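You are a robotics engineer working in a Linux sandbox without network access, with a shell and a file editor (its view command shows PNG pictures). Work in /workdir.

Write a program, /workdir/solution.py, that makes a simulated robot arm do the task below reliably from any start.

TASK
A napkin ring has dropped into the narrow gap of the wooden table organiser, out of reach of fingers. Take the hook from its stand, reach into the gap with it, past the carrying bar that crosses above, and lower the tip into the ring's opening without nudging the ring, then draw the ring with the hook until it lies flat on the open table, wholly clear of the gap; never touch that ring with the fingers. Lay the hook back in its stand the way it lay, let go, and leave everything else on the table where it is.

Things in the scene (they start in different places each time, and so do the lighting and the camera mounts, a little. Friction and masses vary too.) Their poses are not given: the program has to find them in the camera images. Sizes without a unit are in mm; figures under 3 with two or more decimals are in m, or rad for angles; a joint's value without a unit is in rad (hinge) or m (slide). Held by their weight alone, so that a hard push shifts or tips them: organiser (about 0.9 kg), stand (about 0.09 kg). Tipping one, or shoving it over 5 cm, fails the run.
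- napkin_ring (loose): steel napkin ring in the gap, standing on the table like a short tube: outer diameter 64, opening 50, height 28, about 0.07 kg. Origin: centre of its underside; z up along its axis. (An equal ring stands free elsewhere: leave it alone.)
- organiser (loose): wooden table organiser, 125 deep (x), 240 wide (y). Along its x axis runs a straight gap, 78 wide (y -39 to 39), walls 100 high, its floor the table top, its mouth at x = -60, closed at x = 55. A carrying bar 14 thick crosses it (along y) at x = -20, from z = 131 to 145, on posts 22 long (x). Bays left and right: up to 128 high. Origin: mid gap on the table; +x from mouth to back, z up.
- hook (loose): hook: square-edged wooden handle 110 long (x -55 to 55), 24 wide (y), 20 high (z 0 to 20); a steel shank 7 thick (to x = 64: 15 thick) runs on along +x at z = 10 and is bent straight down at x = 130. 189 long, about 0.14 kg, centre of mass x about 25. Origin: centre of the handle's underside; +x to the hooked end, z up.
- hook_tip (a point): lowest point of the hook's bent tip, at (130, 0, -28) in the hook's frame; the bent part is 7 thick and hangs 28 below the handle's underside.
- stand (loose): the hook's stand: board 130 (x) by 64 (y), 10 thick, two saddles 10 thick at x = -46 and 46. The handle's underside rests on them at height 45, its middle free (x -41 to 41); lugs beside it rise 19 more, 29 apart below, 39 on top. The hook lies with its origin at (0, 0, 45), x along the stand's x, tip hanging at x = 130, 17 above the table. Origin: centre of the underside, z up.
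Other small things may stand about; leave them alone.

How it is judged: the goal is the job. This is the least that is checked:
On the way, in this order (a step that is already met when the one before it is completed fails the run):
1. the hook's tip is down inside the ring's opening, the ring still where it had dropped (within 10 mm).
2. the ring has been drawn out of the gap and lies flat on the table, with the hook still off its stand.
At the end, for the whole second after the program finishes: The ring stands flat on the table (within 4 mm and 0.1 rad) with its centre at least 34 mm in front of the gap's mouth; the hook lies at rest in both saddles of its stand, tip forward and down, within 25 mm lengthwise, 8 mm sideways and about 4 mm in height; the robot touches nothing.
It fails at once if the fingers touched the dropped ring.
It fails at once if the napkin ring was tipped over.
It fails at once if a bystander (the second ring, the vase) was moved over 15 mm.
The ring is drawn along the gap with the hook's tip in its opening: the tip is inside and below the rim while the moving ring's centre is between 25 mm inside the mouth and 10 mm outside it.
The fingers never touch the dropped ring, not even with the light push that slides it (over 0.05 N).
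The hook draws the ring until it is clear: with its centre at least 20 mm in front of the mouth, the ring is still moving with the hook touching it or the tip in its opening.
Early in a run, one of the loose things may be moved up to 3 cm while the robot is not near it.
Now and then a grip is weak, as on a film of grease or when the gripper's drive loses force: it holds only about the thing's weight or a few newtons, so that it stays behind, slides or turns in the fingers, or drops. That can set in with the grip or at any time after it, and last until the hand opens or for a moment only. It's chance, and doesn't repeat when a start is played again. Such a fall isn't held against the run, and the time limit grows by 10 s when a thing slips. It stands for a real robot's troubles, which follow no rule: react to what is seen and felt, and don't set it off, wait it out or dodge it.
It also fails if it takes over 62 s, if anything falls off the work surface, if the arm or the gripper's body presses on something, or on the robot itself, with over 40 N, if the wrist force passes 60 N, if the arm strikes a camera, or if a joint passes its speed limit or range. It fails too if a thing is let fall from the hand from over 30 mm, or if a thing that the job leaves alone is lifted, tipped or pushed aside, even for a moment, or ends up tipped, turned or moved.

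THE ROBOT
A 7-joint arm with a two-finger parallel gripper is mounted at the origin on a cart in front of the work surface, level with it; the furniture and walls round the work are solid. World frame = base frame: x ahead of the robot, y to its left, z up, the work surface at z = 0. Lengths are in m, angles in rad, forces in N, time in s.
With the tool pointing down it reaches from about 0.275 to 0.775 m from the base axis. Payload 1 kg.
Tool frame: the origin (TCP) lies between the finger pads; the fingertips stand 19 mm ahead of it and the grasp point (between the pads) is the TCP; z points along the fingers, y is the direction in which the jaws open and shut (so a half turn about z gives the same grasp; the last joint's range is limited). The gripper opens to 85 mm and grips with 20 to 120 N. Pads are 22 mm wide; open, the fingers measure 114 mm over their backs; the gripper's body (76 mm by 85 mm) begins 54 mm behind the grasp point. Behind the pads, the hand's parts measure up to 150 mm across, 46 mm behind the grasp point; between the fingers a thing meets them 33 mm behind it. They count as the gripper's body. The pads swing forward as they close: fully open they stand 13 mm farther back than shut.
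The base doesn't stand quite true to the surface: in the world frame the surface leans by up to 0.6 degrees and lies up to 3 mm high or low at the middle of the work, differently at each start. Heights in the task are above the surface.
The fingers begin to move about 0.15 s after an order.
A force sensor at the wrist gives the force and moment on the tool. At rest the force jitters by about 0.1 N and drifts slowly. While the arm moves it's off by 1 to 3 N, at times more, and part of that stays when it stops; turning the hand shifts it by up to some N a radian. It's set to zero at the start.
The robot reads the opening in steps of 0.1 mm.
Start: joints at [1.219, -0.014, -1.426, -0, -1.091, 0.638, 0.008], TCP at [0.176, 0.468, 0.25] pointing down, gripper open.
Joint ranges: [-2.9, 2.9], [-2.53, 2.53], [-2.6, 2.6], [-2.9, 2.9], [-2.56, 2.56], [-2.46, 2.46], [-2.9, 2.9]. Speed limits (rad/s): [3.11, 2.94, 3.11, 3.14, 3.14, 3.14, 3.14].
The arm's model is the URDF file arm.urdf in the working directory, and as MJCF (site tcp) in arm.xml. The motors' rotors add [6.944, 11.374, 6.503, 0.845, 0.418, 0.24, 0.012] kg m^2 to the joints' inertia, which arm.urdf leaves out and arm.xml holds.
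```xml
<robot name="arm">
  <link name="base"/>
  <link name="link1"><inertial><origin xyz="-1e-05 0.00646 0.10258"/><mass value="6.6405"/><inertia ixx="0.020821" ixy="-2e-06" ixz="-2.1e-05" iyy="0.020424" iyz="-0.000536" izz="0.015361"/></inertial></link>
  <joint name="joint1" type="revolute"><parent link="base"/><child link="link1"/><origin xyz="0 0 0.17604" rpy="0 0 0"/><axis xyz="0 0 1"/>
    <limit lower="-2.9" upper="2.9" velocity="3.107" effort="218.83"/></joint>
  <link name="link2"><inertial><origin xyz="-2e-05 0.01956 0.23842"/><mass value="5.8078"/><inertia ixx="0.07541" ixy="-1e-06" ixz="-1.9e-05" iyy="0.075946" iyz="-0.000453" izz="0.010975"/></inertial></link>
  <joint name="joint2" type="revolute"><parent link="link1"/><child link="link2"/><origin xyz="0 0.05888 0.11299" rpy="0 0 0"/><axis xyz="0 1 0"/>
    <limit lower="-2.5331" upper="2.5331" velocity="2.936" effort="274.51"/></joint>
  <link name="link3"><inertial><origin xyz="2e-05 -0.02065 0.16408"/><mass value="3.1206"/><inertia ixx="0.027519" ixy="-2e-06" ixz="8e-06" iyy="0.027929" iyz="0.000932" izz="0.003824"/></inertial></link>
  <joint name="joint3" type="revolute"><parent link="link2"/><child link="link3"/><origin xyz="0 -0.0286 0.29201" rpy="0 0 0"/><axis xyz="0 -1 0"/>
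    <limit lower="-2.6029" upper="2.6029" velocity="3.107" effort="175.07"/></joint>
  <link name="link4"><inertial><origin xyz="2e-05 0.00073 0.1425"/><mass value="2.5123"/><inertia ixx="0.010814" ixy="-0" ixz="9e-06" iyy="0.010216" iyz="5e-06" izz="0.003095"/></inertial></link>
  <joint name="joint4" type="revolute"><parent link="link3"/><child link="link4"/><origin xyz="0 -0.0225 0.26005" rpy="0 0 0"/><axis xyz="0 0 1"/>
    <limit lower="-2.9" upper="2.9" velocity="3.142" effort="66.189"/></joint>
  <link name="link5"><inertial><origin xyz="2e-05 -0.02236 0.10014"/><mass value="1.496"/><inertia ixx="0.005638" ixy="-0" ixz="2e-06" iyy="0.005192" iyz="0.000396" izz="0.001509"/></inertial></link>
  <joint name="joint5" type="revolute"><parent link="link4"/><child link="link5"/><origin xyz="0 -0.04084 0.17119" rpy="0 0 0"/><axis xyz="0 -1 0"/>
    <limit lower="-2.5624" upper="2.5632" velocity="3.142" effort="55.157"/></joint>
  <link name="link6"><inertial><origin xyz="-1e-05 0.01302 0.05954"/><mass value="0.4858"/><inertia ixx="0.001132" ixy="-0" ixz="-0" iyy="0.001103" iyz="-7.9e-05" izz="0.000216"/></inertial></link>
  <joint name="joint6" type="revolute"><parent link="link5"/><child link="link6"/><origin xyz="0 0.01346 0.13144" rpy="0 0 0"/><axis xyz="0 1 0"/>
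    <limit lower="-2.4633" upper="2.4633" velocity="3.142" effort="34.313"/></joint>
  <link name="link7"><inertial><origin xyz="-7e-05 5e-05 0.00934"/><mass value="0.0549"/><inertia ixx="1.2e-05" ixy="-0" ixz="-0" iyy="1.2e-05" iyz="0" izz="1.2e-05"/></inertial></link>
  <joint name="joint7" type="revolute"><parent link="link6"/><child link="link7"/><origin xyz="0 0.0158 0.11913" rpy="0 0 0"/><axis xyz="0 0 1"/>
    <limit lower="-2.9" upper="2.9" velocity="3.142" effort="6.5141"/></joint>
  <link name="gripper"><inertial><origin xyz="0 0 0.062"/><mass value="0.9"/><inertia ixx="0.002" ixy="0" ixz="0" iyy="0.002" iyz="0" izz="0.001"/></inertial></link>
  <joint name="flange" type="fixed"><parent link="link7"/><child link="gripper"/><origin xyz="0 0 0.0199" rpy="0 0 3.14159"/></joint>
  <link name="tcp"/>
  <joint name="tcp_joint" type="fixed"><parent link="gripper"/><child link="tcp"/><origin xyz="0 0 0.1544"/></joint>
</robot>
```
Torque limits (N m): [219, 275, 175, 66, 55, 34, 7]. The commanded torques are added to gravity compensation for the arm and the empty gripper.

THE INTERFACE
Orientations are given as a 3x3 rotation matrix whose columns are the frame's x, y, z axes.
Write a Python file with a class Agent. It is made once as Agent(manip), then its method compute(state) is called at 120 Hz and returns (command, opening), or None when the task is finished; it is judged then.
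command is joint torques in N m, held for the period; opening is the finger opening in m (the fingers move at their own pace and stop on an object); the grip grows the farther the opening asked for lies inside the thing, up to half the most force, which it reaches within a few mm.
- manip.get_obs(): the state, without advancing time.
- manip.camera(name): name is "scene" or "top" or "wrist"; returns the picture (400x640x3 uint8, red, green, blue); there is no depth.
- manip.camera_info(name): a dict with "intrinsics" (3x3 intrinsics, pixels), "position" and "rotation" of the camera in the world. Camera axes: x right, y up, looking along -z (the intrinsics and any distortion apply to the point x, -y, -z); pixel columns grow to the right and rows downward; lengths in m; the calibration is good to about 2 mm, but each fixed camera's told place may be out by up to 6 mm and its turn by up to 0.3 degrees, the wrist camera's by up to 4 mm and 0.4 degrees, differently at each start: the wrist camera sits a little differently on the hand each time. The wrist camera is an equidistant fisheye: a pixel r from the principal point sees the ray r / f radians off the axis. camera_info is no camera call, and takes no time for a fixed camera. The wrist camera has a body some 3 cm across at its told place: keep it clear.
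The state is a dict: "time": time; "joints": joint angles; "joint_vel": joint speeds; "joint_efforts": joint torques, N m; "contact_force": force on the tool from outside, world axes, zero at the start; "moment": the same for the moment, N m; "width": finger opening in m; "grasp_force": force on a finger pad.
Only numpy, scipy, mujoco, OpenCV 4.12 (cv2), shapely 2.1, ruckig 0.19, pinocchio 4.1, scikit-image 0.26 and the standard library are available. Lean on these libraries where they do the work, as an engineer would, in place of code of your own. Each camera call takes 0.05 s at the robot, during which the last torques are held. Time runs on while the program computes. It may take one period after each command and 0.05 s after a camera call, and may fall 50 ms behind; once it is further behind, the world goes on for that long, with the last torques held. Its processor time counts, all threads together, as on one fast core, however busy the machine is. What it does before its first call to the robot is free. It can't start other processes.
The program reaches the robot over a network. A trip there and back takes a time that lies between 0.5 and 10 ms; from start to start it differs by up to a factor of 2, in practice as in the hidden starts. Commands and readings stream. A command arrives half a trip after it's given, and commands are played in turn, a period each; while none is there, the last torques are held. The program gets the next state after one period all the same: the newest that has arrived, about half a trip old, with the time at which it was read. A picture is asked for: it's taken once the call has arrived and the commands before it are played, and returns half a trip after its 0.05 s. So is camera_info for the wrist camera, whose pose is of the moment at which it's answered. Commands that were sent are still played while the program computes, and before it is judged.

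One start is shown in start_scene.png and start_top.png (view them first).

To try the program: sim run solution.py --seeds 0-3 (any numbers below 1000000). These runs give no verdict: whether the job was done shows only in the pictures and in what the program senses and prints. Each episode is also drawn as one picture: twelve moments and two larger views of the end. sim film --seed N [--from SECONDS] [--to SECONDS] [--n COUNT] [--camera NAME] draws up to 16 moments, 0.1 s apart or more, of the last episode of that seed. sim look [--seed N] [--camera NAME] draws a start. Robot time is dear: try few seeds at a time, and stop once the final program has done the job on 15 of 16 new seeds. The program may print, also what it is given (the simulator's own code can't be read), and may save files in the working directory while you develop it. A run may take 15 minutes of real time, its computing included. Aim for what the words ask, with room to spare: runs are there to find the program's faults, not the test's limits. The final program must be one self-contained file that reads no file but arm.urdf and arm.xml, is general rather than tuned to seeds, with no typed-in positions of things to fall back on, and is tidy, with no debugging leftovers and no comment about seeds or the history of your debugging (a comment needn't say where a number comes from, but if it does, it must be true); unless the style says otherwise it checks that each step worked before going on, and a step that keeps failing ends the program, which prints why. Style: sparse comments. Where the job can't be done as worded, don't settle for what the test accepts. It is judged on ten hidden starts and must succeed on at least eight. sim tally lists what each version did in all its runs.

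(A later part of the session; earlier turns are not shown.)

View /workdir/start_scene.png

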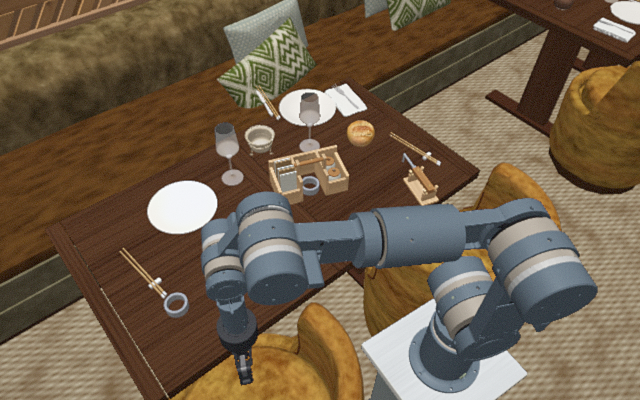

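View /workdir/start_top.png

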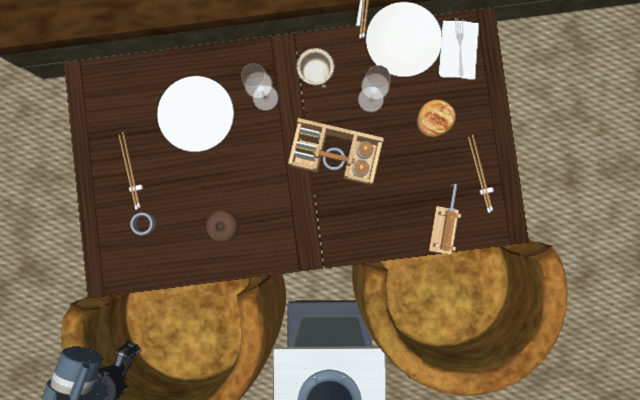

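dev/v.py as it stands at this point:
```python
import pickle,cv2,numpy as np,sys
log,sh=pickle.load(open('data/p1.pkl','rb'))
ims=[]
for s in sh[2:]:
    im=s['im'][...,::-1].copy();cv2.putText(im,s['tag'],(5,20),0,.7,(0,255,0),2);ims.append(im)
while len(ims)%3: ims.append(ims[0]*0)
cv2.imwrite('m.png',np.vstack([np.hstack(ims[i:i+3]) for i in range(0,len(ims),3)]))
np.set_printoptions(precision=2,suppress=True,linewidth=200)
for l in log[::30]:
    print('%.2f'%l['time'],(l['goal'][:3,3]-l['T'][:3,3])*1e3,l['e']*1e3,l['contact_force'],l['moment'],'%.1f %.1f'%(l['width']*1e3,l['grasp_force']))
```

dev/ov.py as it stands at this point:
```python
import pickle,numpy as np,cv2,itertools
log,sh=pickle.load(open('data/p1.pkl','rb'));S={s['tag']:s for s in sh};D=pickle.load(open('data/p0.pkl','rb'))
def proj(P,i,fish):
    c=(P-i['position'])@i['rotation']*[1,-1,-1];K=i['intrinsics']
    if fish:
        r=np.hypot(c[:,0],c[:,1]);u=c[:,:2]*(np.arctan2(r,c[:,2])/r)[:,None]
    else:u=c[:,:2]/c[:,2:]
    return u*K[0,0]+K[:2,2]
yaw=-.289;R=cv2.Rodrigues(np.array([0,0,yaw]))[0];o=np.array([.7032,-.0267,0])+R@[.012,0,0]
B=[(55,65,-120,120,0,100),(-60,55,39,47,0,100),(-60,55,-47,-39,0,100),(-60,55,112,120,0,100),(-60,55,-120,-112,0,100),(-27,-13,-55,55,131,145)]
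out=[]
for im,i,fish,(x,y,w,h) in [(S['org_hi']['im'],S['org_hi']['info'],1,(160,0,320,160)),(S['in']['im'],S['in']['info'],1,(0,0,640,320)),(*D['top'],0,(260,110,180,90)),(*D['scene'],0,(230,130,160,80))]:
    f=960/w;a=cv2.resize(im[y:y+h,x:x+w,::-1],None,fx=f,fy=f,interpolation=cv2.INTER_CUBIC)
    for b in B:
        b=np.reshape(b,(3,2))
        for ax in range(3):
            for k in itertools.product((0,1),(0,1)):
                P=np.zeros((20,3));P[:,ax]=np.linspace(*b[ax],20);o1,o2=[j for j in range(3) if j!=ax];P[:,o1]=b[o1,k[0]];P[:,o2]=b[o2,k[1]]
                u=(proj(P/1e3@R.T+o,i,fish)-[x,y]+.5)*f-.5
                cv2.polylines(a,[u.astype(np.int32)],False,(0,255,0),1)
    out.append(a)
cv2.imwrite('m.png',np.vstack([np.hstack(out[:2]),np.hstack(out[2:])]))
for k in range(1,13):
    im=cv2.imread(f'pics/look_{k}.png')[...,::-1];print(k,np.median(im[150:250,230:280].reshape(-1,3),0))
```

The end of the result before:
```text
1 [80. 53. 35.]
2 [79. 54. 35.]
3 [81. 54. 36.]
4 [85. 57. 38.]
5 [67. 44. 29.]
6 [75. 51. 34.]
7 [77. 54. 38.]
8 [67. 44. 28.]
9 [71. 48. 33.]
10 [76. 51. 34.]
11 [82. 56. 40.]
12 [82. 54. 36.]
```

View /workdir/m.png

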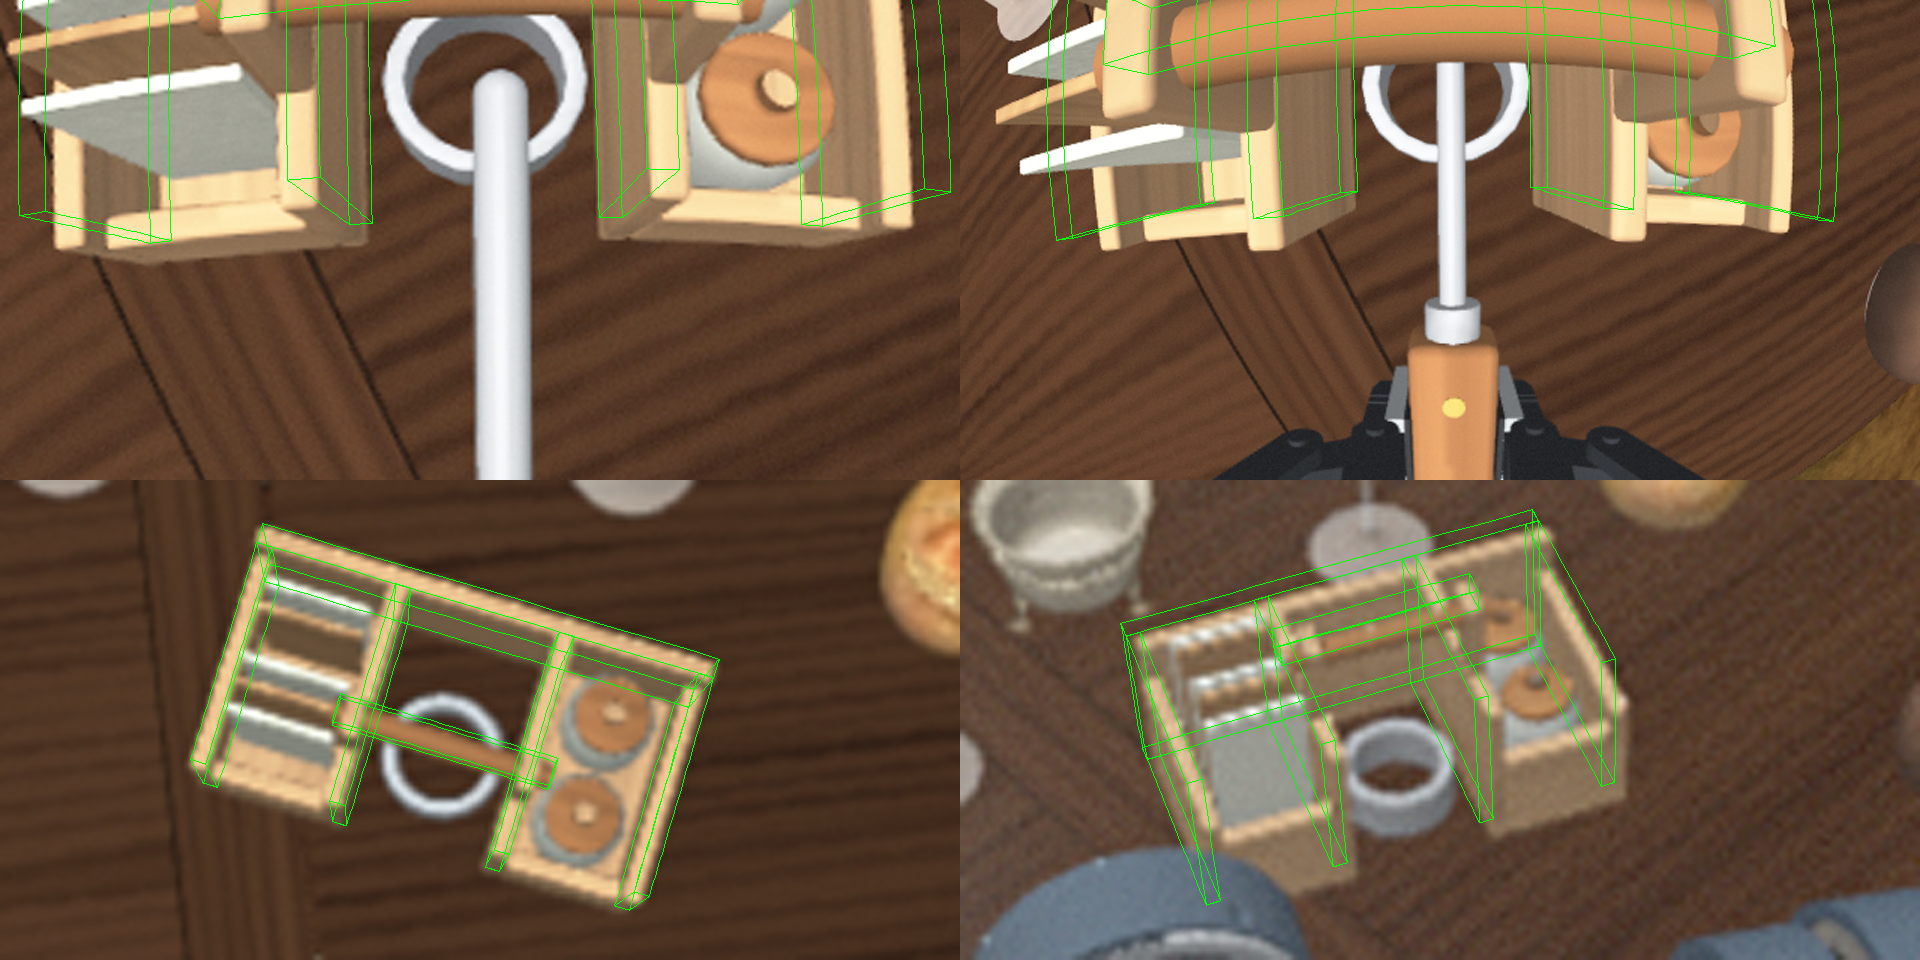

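```bash
cd /workdir; cat > dev/a_head.py <<'E'
"""Draw a napkin ring out of a table organiser with a hook, then lay the hook back."""
from collections import namedtuple

import cv2
import mujoco
import numpy as np
from scipy.interpolate import BSpline
from scipy.spatial.transform import Rotation

cv2.setNumThreads(1)

MM = 1e-3
DT = 1 / 120
X, Y, Z = np.eye(3)


# ---------------------------------------------------------------- poses

def pose(p=(0, 0, 0), rotvec=(0, 0, 0)):
    T = np.eye(4)
    T[:3, :3] = cv2.Rodrigues(np.array(rotvec, float))[0]
    T[:3, 3] = p
    return T


def mm(x=0, y=0, z=0):
    return np.array([x, y, z]) * MM


def apply(T, points):
    return points @ T[:3, :3].T + T[:3, 3]


def turn_between(A, B):
    return Rotation.from_matrix(B[:3, :3] @ A[:3, :3].T).as_rotvec()


def heading(T):
    return np.arctan2(T[1, 0], T[0, 0])


def level(T):
    return pose(T[:3, 3], heading(T) * Z)


def raised(T, height):
    return pose(height * Z) @ T


def unit(v):
    return v / np.linalg.norm(v)


inv = np.linalg.inv
norm = np.linalg.norm

E
cat > dev/b_vision.py <<'E'

# ---------------------------------------------------------------- vision

# Colour mixes in which each material is brighter than what surrounds it.
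STEEL, WOOD, HANDLE, RUBBER = range(4)
MIXES = np.array([[0, 0, 1], [0, 1, 0], [1, 0, -1.5], [-.5, -.5, 0]], np.float32)

Fit = namedtuple("Fit", "pose support")


class View:
    """A picture and the pose of its camera (x right, y down, z ahead)."""

    def __init__(self, image, intrinsics, camera, fisheye):
        self.image, self.camera, self.fisheye = image, camera, fisheye
        self.focal, self.centre = np.diag(intrinsics)[:2], intrinsics[:2, 2]
        self.channels = cv2.transform(image.astype(np.float32), MIXES)
        red, _, blue = cv2.split(cv2.blur(image, (3, 3)))
        self.gripper = ((red < 60) & (blue > .85 * red) & fisheye).astype(np.uint8)

    def project(self, points):
        c = (points - self.camera[:3, 3]) @ self.camera[:3, :3]
        r = np.hypot(c[..., 0], c[..., 1]) + 1e-12
        scale = np.arctan2(r, c[..., 2]) / r if self.fisheye else 1 / c[..., 2]
        return c[..., :2] * scale[..., None] * self.focal + self.centre

    def sample(self, layer, pixels):
        return cv2.remap(layer, pixels.astype(np.float32), None, cv2.INTER_LINEAR,
                         borderMode=cv2.BORDER_REPLICATE)

    def contains(self, pixels):
        return np.all((pixels > 2) & (pixels < np.array(self.image.shape[1::-1]) - 3), axis=-1)


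# An outline is rows of (point, tangent, material) with the material on the tangent's left.

def line(a, b, material, spacing=4 * MM):
    count = max(2, int(norm(b - a) / spacing))
    points = a + ((np.arange(count) + .5) / count)[:, None] * (b - a)
    return np.c_[points, np.tile(unit(b - a), (count, 1)), np.full(count, material)]


def arc(centre, u, v, angles, material):
    c, s = np.cos(angles)[:, None], np.sin(angles)[:, None]
    return np.c_[centre + c * u + s * v, (c * v - s * u) / norm(u), np.full(len(c), material)]


def face(centre, u, v, material, spacing=4 * MM):
    corners = [centre + u + v, centre - u + v, centre - u - v, centre + u - v]
    return [line(corners[i - 1], corners[i], material, spacing) for i in range(4)]


def rod(a, b, radius, eye, round_end=False):
    side = radius * unit(np.cross(eye - b, b - a))
    parts = [line(a - side, b - side, STEEL, 3 * MM), line(b + side, a + side, STEEL, 3 * MM)]
    if round_end:
        ahead = radius * unit(np.cross(side, eye - b))
        parts.append(arc(b, ahead, side, np.linspace(-.9, .9, 7), STEEL))
    return parts


def hook_outline(eye):
    axis, bend, end = mm(z=10), mm(130, 0, 10), mm(130, 0, -24.5)
    sight = eye - axis
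    if abs(sight[2]) > abs(sight[1]):
        s = np.sign(sight[2])
        parts = face(axis + mm(z=10 * s), mm(54.3), mm(y=11.3 * s), HANDLE)
    else:
        s = np.sign(sight[1])
        parts = face(axis + mm(y=12 * s), mm(54.3), mm(z=-9.3 * s), HANDLE)
    parts += rod(mm(56, 0, 10), mm(63, 0, 10), 7.5 * MM, eye)
    parts += rod(mm(68, 0, 10), bend, 3.5 * MM, eye, round_end=True)
    if abs(unit(eye - bend)[1]) > .3:
        parts += rod(mm(130, 0, -2), end, 3.5 * MM, eye, round_end=True)
    return np.vstack(parts)


def stand_outline(eye):
    return np.vstack(face(mm(z=10), mm(64.6), mm(y=31.6), WOOD))


def ring_outline(eye):
    angles = np.linspace(0, 2 * np.pi, 48, endpoint=False)
    return np.vstack([arc(mm(z=28), mm(32), mm(y=32), angles, STEEL),
                      arc(mm(z=28), mm(25), mm(y=-25), angles, STEEL)])


def organiser_outline(eye):
    edges = [((65, -118), (65, 118)), ((55, 37), (55, -37)),
             ((-58, 39), (53, 39)), ((53, -39), (-58, -39))]
    return np.vstack([line(mm(*a, 100), mm(*b, 100), WOOD) for a, b in edges])


def open_pads_outline(eye):
    parts = []
    for s in (1, -1):
        corners = [mm(11, 42.5 * s, -28), mm(11, 42.5 * s, 6), mm(-11, 42.5 * s, 6),
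                   mm(-11, 42.5 * s, -8)][::s]
        parts += [line(a, b, RUBBER, 2 * MM)[1:-1] for a, b in zip(corners, corners[1:])]
    return np.vstack(parts)


def match_edges(view, outline, T, reach):
    """Model points, their normals in the picture, the nearby edge pixels, and which were found."""
    rows = outline(apply(inv(T), view.camera[:3, 3]))
    pixels = view.project(apply(T, rows[:, :3]))
    along = view.project(apply(T, rows[:, :3] + 1e-4 * rows[:, 3:6])) - pixels
    normals = along[:, ::-1] * [-1, 1] / norm(along, axis=1)[:, None]
    material = rows[:, 6].astype(int)
    behind_gripper = view.sample(view.gripper, (pixels - 2 * normals)[None])[0] > 0
    seen = view.contains(pixels) & (~behind_gripper | (material == RUBBER))
    if not seen.any():
        return rows[:0, :3], normals[:0], pixels[:0], seen[:0]
    rows, pixels, normals, material = rows[seen], pixels[seen], normals[seen], material[seen]
    index = np.arange(len(rows))
    steps = np.arange(-reach - 1.5, reach + 1.6, .5)
    profile = view.sample(view.channels, pixels[:, None] + steps[:, None] * normals[:, None])
    profile = profile[index, :, material]
    drop, steps = profile[:, :-4] - profile[:, 4:], steps[2:-2]
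    best = 1 + np.argmax((drop * np.exp(-.5 * (steps / reach) ** 2))[:, 1:-1], axis=1)
    before, peak, after = (drop[index, best + k] for k in (-1, 0, 1))
    shift = np.clip(.5 * (after - before) / np.maximum(2 * peak - before - after, 1e-3), -1, 1)
    edges = pixels + (steps[best] + .5 * shift)[:, None] * normals
    return rows[:, :3], normals, edges, peak > 14


def fit(views, outline, guess, freedom, reaches=(8, 5, 3, 2, 2)):
    """Align an outline with the pictures; freedom is the prior spread of (x, y, z, rx, ry, rz)."""
    freedom = np.asarray(freedom, float)
    free = np.diag(freedom)[freedom > 0]
    x = np.zeros(len(free))

    def placed(x):
        step = x @ free
        return guess @ pose(step[:3], step[3:])

    def residuals(x, matches):
        T = placed(x)
        return np.concatenate([np.sum((view.project(apply(T, points)) - edges) * normals, axis=1)
                               for view, (points, normals, edges, _) in zip(views, matches)])

    for reach in reaches:
        matches = [match_edges(view, outline, placed(x), reach) for view in views]
        found = np.concatenate([m[3] for m in matches])
        r = residuals(x, matches)
        J = np.stack([(residuals(x + d, matches) - r) * 1e3 for d in 1e-3 * np.eye(len(x))], 1)
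        step = np.zeros(len(x))
        for scale in (reach / 2, reach / 3, reach / 4):
            weighted = J.T * found / (1 + ((r + J @ step) / scale) ** 2)
            step = -np.linalg.solve(weighted @ J + 4 * np.eye(len(x)), weighted @ r + 4 * x)
        x = x + step
    agree = found & (abs(residuals(x, matches)) < 1.2)
    return Fit(placed(x), agree.sum() / max(len(agree), 40))


# Plan-view templates: height, radius, and terms of (colour class, patches on, patches off).
# A patch is (x0, x1, y0, y1) in mm, mirrored in y.
Template = namedtuple("Template", "height radius terms")
HOOK_PLAN = Template(15 * MM, 150, [
    (STEEL, [(60, 130, 0, 3)], [(70, 122, 8, 16), (138, 146, 0, 10)]),
    (HANDLE, [(-52, 52, 0, 9)], [(-68, -59, 0, 9), (59, 100, 0, 3)])])
STAND_PLAN = Template(10 * MM, 90, [
    (WOOD, [(-63, 63, 20, 31), (56, 64, 0, 31)], [(-63, 63, 35, 44), (67, 76, 0, 31), (-76, -67, 0, 31)])])
ORGANISER_PLAN = Template(100 * MM, 155, [
    (WOOD, [(55, 65, 0, 118), (-58, 55, 39, 47), (-58, 55, 111, 118)],
     [(69, 78, 0, 118), (-58, 55, 124, 132), (-75, -32, 0, 34), (-5, 30, 0, 34)])])
RING_PLAN = Template(28 * MM, 48, None)
CELL = 2.5


def plan_view(view, centre, half_size):
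    """Maps of steel, wood and handle colour on a horizontal square about centre."""
    axis = np.arange(-half_size, half_size + 1) * CELL * MM
    gx, gy = np.meshgrid(axis, axis)
    pixels = view.project(centre + np.dstack([gx, gy, 0 * gx]))
    red, green, blue = cv2.split(view.sample(view.image, pixels).astype(np.float32) + 1)
    inside = view.contains(pixels)
    brown = inside & (blue < .65 * red)
    table = float(np.percentile(red[brown], 35)) if brown.any() else 255.

    def ramp(value, low, high):
        return np.clip((value - low) / (high - low), 0, 1)

    lit = ramp(red / table, 1.2, 1.8) * inside
    steel = ramp(blue / red, .7, .9) * ramp(blue / table, .7, 1.4) * inside
    wood = lit * ramp(blue / red, .92, .8)
    handle = lit * ramp(green / red, .78, .72)
    return [m.astype(np.float32) for m in (steel, wood, handle)]


def kernels(template, yaw):
    half = int(template.radius / CELL)
    gx, gy = np.meshgrid(*[np.arange(-half, half + 1, dtype=np.float32) * CELL] * 2)
    if template is RING_PLAN:
        r = np.hypot(gx, gy)
        masks = [(STEEL, (r > 25) & (r < 32), (r < 16) | ((r > 37) & (r < 44)))]
    else:
        x, y = gx * np.cos(yaw) + gy * np.sin(yaw), abs(gy * np.cos(yaw) - gx * np.sin(yaw))
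        masks = [(colour, *(np.any([(x >= a) & (x <= b) & (y >= c) & (y <= d) for a, b, c, d in part], 0)
                            for part in parts)) for colour, *parts in template.terms]
    return [(colour, np.float32(on / on.sum() - off / off.sum())) for colour, on, off in masks]


def search(view, template, centre, reach, yaws=(0,), allowed=None):
    """Best placement of a template with its origin at centre's height and within reach of it."""
    span = int(reach / (CELL * MM))
    maps = plan_view(view, centre + template.height * Z, span + int(template.radius / CELL))
    axis = np.arange(-span, span + 1) * CELL * MM
    places = centre + np.dstack([*np.meshgrid(axis, axis), np.zeros((len(axis),) * 2)])
    mask = allowed(places) if allowed else 1
    best = Fit(pose(centre), 0)
    for yaw in yaws:
        scores = [np.maximum(cv2.matchTemplate(maps[colour], kernel, cv2.TM_CCORR), 0)
                  for colour, kernel in kernels(template, yaw)]
        score = np.prod(scores, axis=0) ** (1 / len(scores)) * mask
        at = np.unravel_index(score.argmax(), score.shape)
        if score[at] > best.support:
            best = Fit(pose(places[at], yaw * Z), score[at])
    return best

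E
cat > dev/tv.py <<'E'
import pickle,time
exec(open('dev/a_head.py').read()+open('dev/b_vision.py').read())
np.set_printoptions(precision=2,suppress=True,linewidth=200)
def mk(im,i,fish):
    T=np.eye(4);T[:3,:3]=i['rotation']*[1,-1,-1];T[:3,3]=i['position'];return View(im,i['intrinsics'],T,fish)
def show(f):
    T=f.pose;return '%s %s s=%.2f'%(T[:3,3]*1e3,Rotation.from_matrix(T[:3,:3]).as_euler('xyz',True),f.support)
def draw(v,items,f=2):
    a=cv2.resize(v.image[...,::-1],None,fx=f,fy=f,interpolation=cv2.INTER_CUBIC)
    for o,T in items:
        P,n,e,ok=match_edges(v,o,T,2);u=v.project(apply(T,P))
        for p,k in zip(u,ok&(norm(e-u,axis=1)<1.2)):cv2.circle(a,tuple(np.round((p+.5)*f-.5).astype(int)),1,(0,255,0) if k else (0,0,255),-1)
    return a
E
cat > dev/t1.py <<'E'
exec(open('dev/tv.py').read())
log,sh=pickle.load(open('data/p1.pkl','rb'));S={s['tag']:s for s in sh}
V={k:mk(s['im'],s['info'],s['c']=='wrist') for k,s in S.items()}
out=[]
for k in range(1,13):
    v=mk(cv2.imread(f'pics/look_{k}.png')[...,::-1].copy(),S['top']['info'],False)
    t=time.process_time()
    o=search(v,ORGANISER_PLAN,mm(600),.25,np.arange(-.9,.91,.06));of=fit([v],organiser_outline,o.pose,[.01,.01,0,0,0,.1],(3,2,2))
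    t1=time.process_time()
    r=search(v,RING_PLAN,of.pose[:3,3],.05);rf=fit([v],ring_outline,r.pose,[.01,.01,0,0,0,0],(2,1.5))
    h=search(v,HOOK_PLAN,mm(550,0,45),.5,np.arange(-.9,.91,.06),lambda p:norm(p-o.pose[:3,3],axis=-1)>.2);t2=time.process_time()
    hf=fit([v],hook_outline,h.pose,[.01,.01,0,0,0,.1],(3,2,2))
    print(k,'%.2f %.2f'%(t1-t,t2-t1),'org %.2f'%o.support,show(of),'ring %.2f %.2f'%(r.support,rf.support),apply(inv(of.pose),rf.pose[:3,3])*1e3,'hook %.2f'%h.support,show(hf))
    out.append(draw(v,[(organiser_outline,of.pose),(ring_outline,rf.pose),(hook_outline,hf.pose)])[180:560,340:980])
    if k==1:H=hf.pose;R=rf.pose
cv2.imwrite('m.png',np.vstack([np.hstack(out[i:i+3]) for i in range(0,12,3)]))
out=[]
for k in ('w0','hover','hover2','hover2r'):
    f=fit([V[k]],open_pads_outline,S[k]['T'],[.003]*3+[0]*3);print(k,'pads',show(Fit(inv(S[k]['T'])@f.pose,f.support)))
for k in ('hover','hover2','hover2r','pre','end'):
    h=search(V[k],HOOK_PLAN,H[:3,3],.045,heading(H)+np.arange(-.3,.31,.05))
    f=fit([V[k]],hook_outline,h.pose,[.01,.01,.005,0,0,.1]);g=fit([V[k]],hook_outline,f.pose,[.01,.01,.01,.2,.2,.1]);s=fit([V[k]],stand_outline,raised(f.pose,-.045),[.01,.01,.005,0,0,.1])
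    print(k,'%.2f'%h.support,show(f),'|',show(g),'|',show(s))
    if k=='hover2':H=f.pose;St=s.pose
    if k in('hover2','hover2r'):out.append(draw(V[k],[(hook_outline,f.pose),(stand_outline,s.pose),(open_pads_outline,S[k]['T'])])[:,200:1100])
G=inv(S['grip']['T'])@H;print(show(Fit(inv(G),0)))
for k in ('grip','lift','org_hi','org_lo','in','down','drawn','up','back','laid'):
    t=time.process_time();f=fit([V[k]],hook_outline,S[k]['T']@G,[.01,.002,.01,0,.2,.01]);t=time.process_time()-t
    print(k,show(Fit(inv(f.pose)@S[k]['T'],f.support)),apply(inv(S[k]['T'])@f.pose,mm(130,0,-28))*1e3,'%.3f'%t)
    it=[(hook_outline,f.pose)]
    if k in('org_hi','in','down','drawn','up'):
        r=search(V[k],RING_PLAN,apply(f.pose,mm(130))*[1,1,0],.05);rf=fit([V[k]],ring_outline,r.pose,[.01,.01,.005,0,0,0],(5,3,2,2));print('    ring %.2f'%r.support,show(rf));it.append((ring_outline,rf.pose))
    if k in('lift','back'):
        r=search(V[k],STAND_PLAN,St[:3,3],.04,heading(St)+np.arange(-.3,.31,.05));rf=fit([V[k]],stand_outline,r.pose,[.01,.01,.002,0,0,.1]);print('    stand %.2f'%r.support,show(r),show(rf));it.append((stand_outline,rf.pose))
    if k in('in','back'):out.append(draw(V[k],it)[:,200:1100])
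cv2.imwrite('m2.png',np.vstack([np.hstack(out[i:i+2]) for i in (0,2)]))
E
OMP_NUM_THREADS=1 python dev/t1.py
```

View /workdir/m.png

View /workdir/m2.png

```text
1 0.09 0.46 org 0.99 [713.49 -27.91   0.  ] [  0.     0.   -16.92] s=0.98 ring 0.83 0.90 [-9.9  -1.28  0.  ] hook 0.96 [502.74 347.72  45.  ] [0.   0.   6.87] s=0.98
2 0.09 0.45 org 0.99 [734.23  81.28   0.  ] [ 0.    0.   16.61] s=0.99 ring 0.82 0.90 [-11.17  -1.92   0.  ] hook 0.97 [520.68 310.65  45.  ] [ 0.    0.   -0.69] s=0.97
3 0.09 0.45 org 0.94 [717.17  -5.74   0.  ] [  0.     0.   -12.31] s=1.00 ring 0.82 0.89 [-5.37 -1.11  0.  ] hook 0.97 [493.49 334.02  45.  ] [  0.    0.  -10.5] s=0.98
4 0.09 0.46 org 0.98 [711.48 -21.17   0.  ] [0.   0.   3.82] s=0.97 ring 0.82 0.92 [-5.6   1.34  0.  ] hook 0.97 [524.86 296.14  45.  ] [ 0.    0.   -8.39] s=0.98
5 0.09 0.44 org 0.98 [709.11  27.53   0.  ] [  0.     0.   -12.79] s=0.97 ring 0.82 0.90 [-2.57 -1.84  0.  ] hook 0.97 [497.61 342.13  45.  ] [ 0.    0.   -7.07] s=0.98
6 0.09 0.44 org 0.94 [720.62  54.36   0.  ] [ 0.    0.   -6.34] s=0.98 ring 0.83 0.90 [-9.2   1.34  0.  ] hook 0.89 [ 486.87 -304.51   45.  ] [  0.     0.   -12.39] s=0.99
7 0.09 0.45 org 0.95 [725.3    0.12   0.  ] [ 0.    0.   -5.42] s=1.00 ring 0.80 0.90 [-14.45   2.46   0.  ] hook 0.88 [ 540.87 -282.29   45.  ] [ 0.   0.  -6.5] s=1.00
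8 0.09 0.43 org 0.96 [734.96  85.15   0.  ] [ 0.    0.   -8.52] s=0.96 ring 0.82 0.91 [-4.62  3.44  0.  ] hook 0.97 [531.73 354.12  45.  ] [ 0.    0.   11.27] s=0.98
9 0.09 0.43 org 0.95 [704.2   81.28   0.  ] [ 0.    0.   11.56] s=1.00 ring 0.83 0.90 [-8.4  2.1  0. ] hook 0.93 [ 534.13 -301.19   45.  ] [ 0.    0.   -2.28] s=0.98
10 0.09 0.42 org 0.93 [730.06 -26.76   0.  ] [0.   0.   9.05] s=0.96 ring 0.83 0.90 [-5.79 -2.    0.  ] hook 0.95 [ 522.48 -286.63   45.  ] [ 0.    0.   11.19] s=0.99
11 0.09 0.44 org 0.94 [734.09   3.39   0.  ] [  0.     0.   -10.55] s=0.99 ring 0.83 0.89 [-4.21 -0.98  0.  ] hook 0.97 [499.4  373.78  45.  ] [ 0.   0.  12.2] s=0.98
12 0.09 0.45 org 0.98 [686.76   9.31   0.  ] [  0.    0.  -16.6] s=0.95 ring 0.83 0.91 [-11.44   1.84   0.  ] hook 0.95 [ 463.44 -279.92   45.  ] [  0.     0.   -11.22] s=1.00
w0 pads [ 0.25  1.2  -1.53] [ 0.  0. -0.] s=0.72
hover pads [ 0.25  1.2  -1.61] [-0.  0.  0.] s=0.74
hover2 pads [ 0.24  1.18 -1.49] [0. 0. 0.] s=0.72
hover2r pads [ 0.28  1.23 -1.59] [ 0.  0. -0.] s=0.74
hover 0.78 [496.31 345.12  48.32] [0.   0.   6.62] s=0.99 | [495.97 345.05  51.58] [-0.29  1.01  6.62] s=0.97 | [495.82 345.64   5.69] [0.   0.   6.59] s=0.80
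hover2 0.76 [496.03 344.61  50.38] [0.   0.   6.65] s=0.95 | [496.21 344.59  50.89] [-0.2   0.76  6.65] s=0.96 | [496.07 345.23   6.  ] [0.   0.   6.69] s=0.83
hover2r 0.97 [498.01 343.69  50.13] [0.   0.   6.46] s=0.96 | [498.04 343.87  50.29] [0.32 0.2  6.34] s=0.96 | [495.64 345.95  18.23] [0.   0.   6.72] s=0.71
pre 0.69 [496.27 344.07  49.82] [0.   0.   6.63] s=0.78 | [496.49 344.06  55.68] [-0.51  3.57  6.59] s=0.95 | [496.06 344.67   5.47] [0.   0.   6.68] s=0.79
end 0.79 [495.68 345.93  50.73] [0.   0.   7.84] s=0.92 | [495.81 345.96  50.87] [-0.13  0.66  7.82] s=0.91 | [496.14 345.24   6.14] [0.   0.   6.58] s=0.82
[27.22  2.82  4.59] [-179.99   -0.02   -0.42] s=0.00
grip [26.7   1.22  2.04] [-179.96   -2.79   -0.58] s=0.93 [101.72   0.2   35.04] 0.007
lift [26.67  1.19  2.28] [-179.96   -2.64   -0.56] s=0.87 [101.83   0.2   35.  ] 0.007
    stand 0.61 [496.07 345.23   6.  ] [0.   0.   3.82] s=0.61 [496.47 345.41   6.24] [0.   0.   6.28] s=0.54
org_hi [26.67  1.25  2.45] [-179.96   -2.57   -0.58] s=0.94 [101.87   0.22  35.05] 0.007
    ring 0.64 [698.64 -26.1    0.57] [0. 0. 0.] s=0.81
org_lo [26.64  1.19  2.07] [-179.96   -2.77   -0.55] s=0.96 [101.79   0.22  35.02] 0.007
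in [26.3   1.22  2.49] [-179.97   -2.05   -0.57] s=0.80 [102.55   0.2   34.17] 0.007
    ring 0.45 [698.   -26.79   1.04] [0. 0. 0.] s=0.53
down [26.66  1.22  2.46] [-179.96   -2.61   -0.57] s=0.90 [101.86   0.22  35.13] 0.008
    ring 0.66 [698.02 -27.02   1.86] [0. 0. 0.] s=0.91
drawn [26.73  1.2   2.04] [-179.96   -2.63   -0.56] s=0.94 [101.79   0.21  34.74] 0.007
    ring 0.47 [594.36   8.32   1.49] [0. 0. 0.] s=0.90
up [25.11  1.21  1.89] [-179.97   -1.99   -0.59] s=0.89 [103.79   0.16  33.52] 0.007
    ring 0.78 [594.22   8.9    1.19] [0. 0. 0.] s=0.90
back [26.66  1.21  1.98] [-179.96   -2.86   -0.58] s=0.89 [101.72   0.19  35.1 ] 0.007
    stand 0.56 [496.07 347.73   6.  ] [ 0.    0.   -1.91] s=0.56 [496.34 345.34   6.05] [0.   0.   6.11] s=0.61
laid [26.65  1.21  2.11] [-179.96   -2.79   -0.57] s=0.94 [101.77   0.21  35.11] 0.007
```

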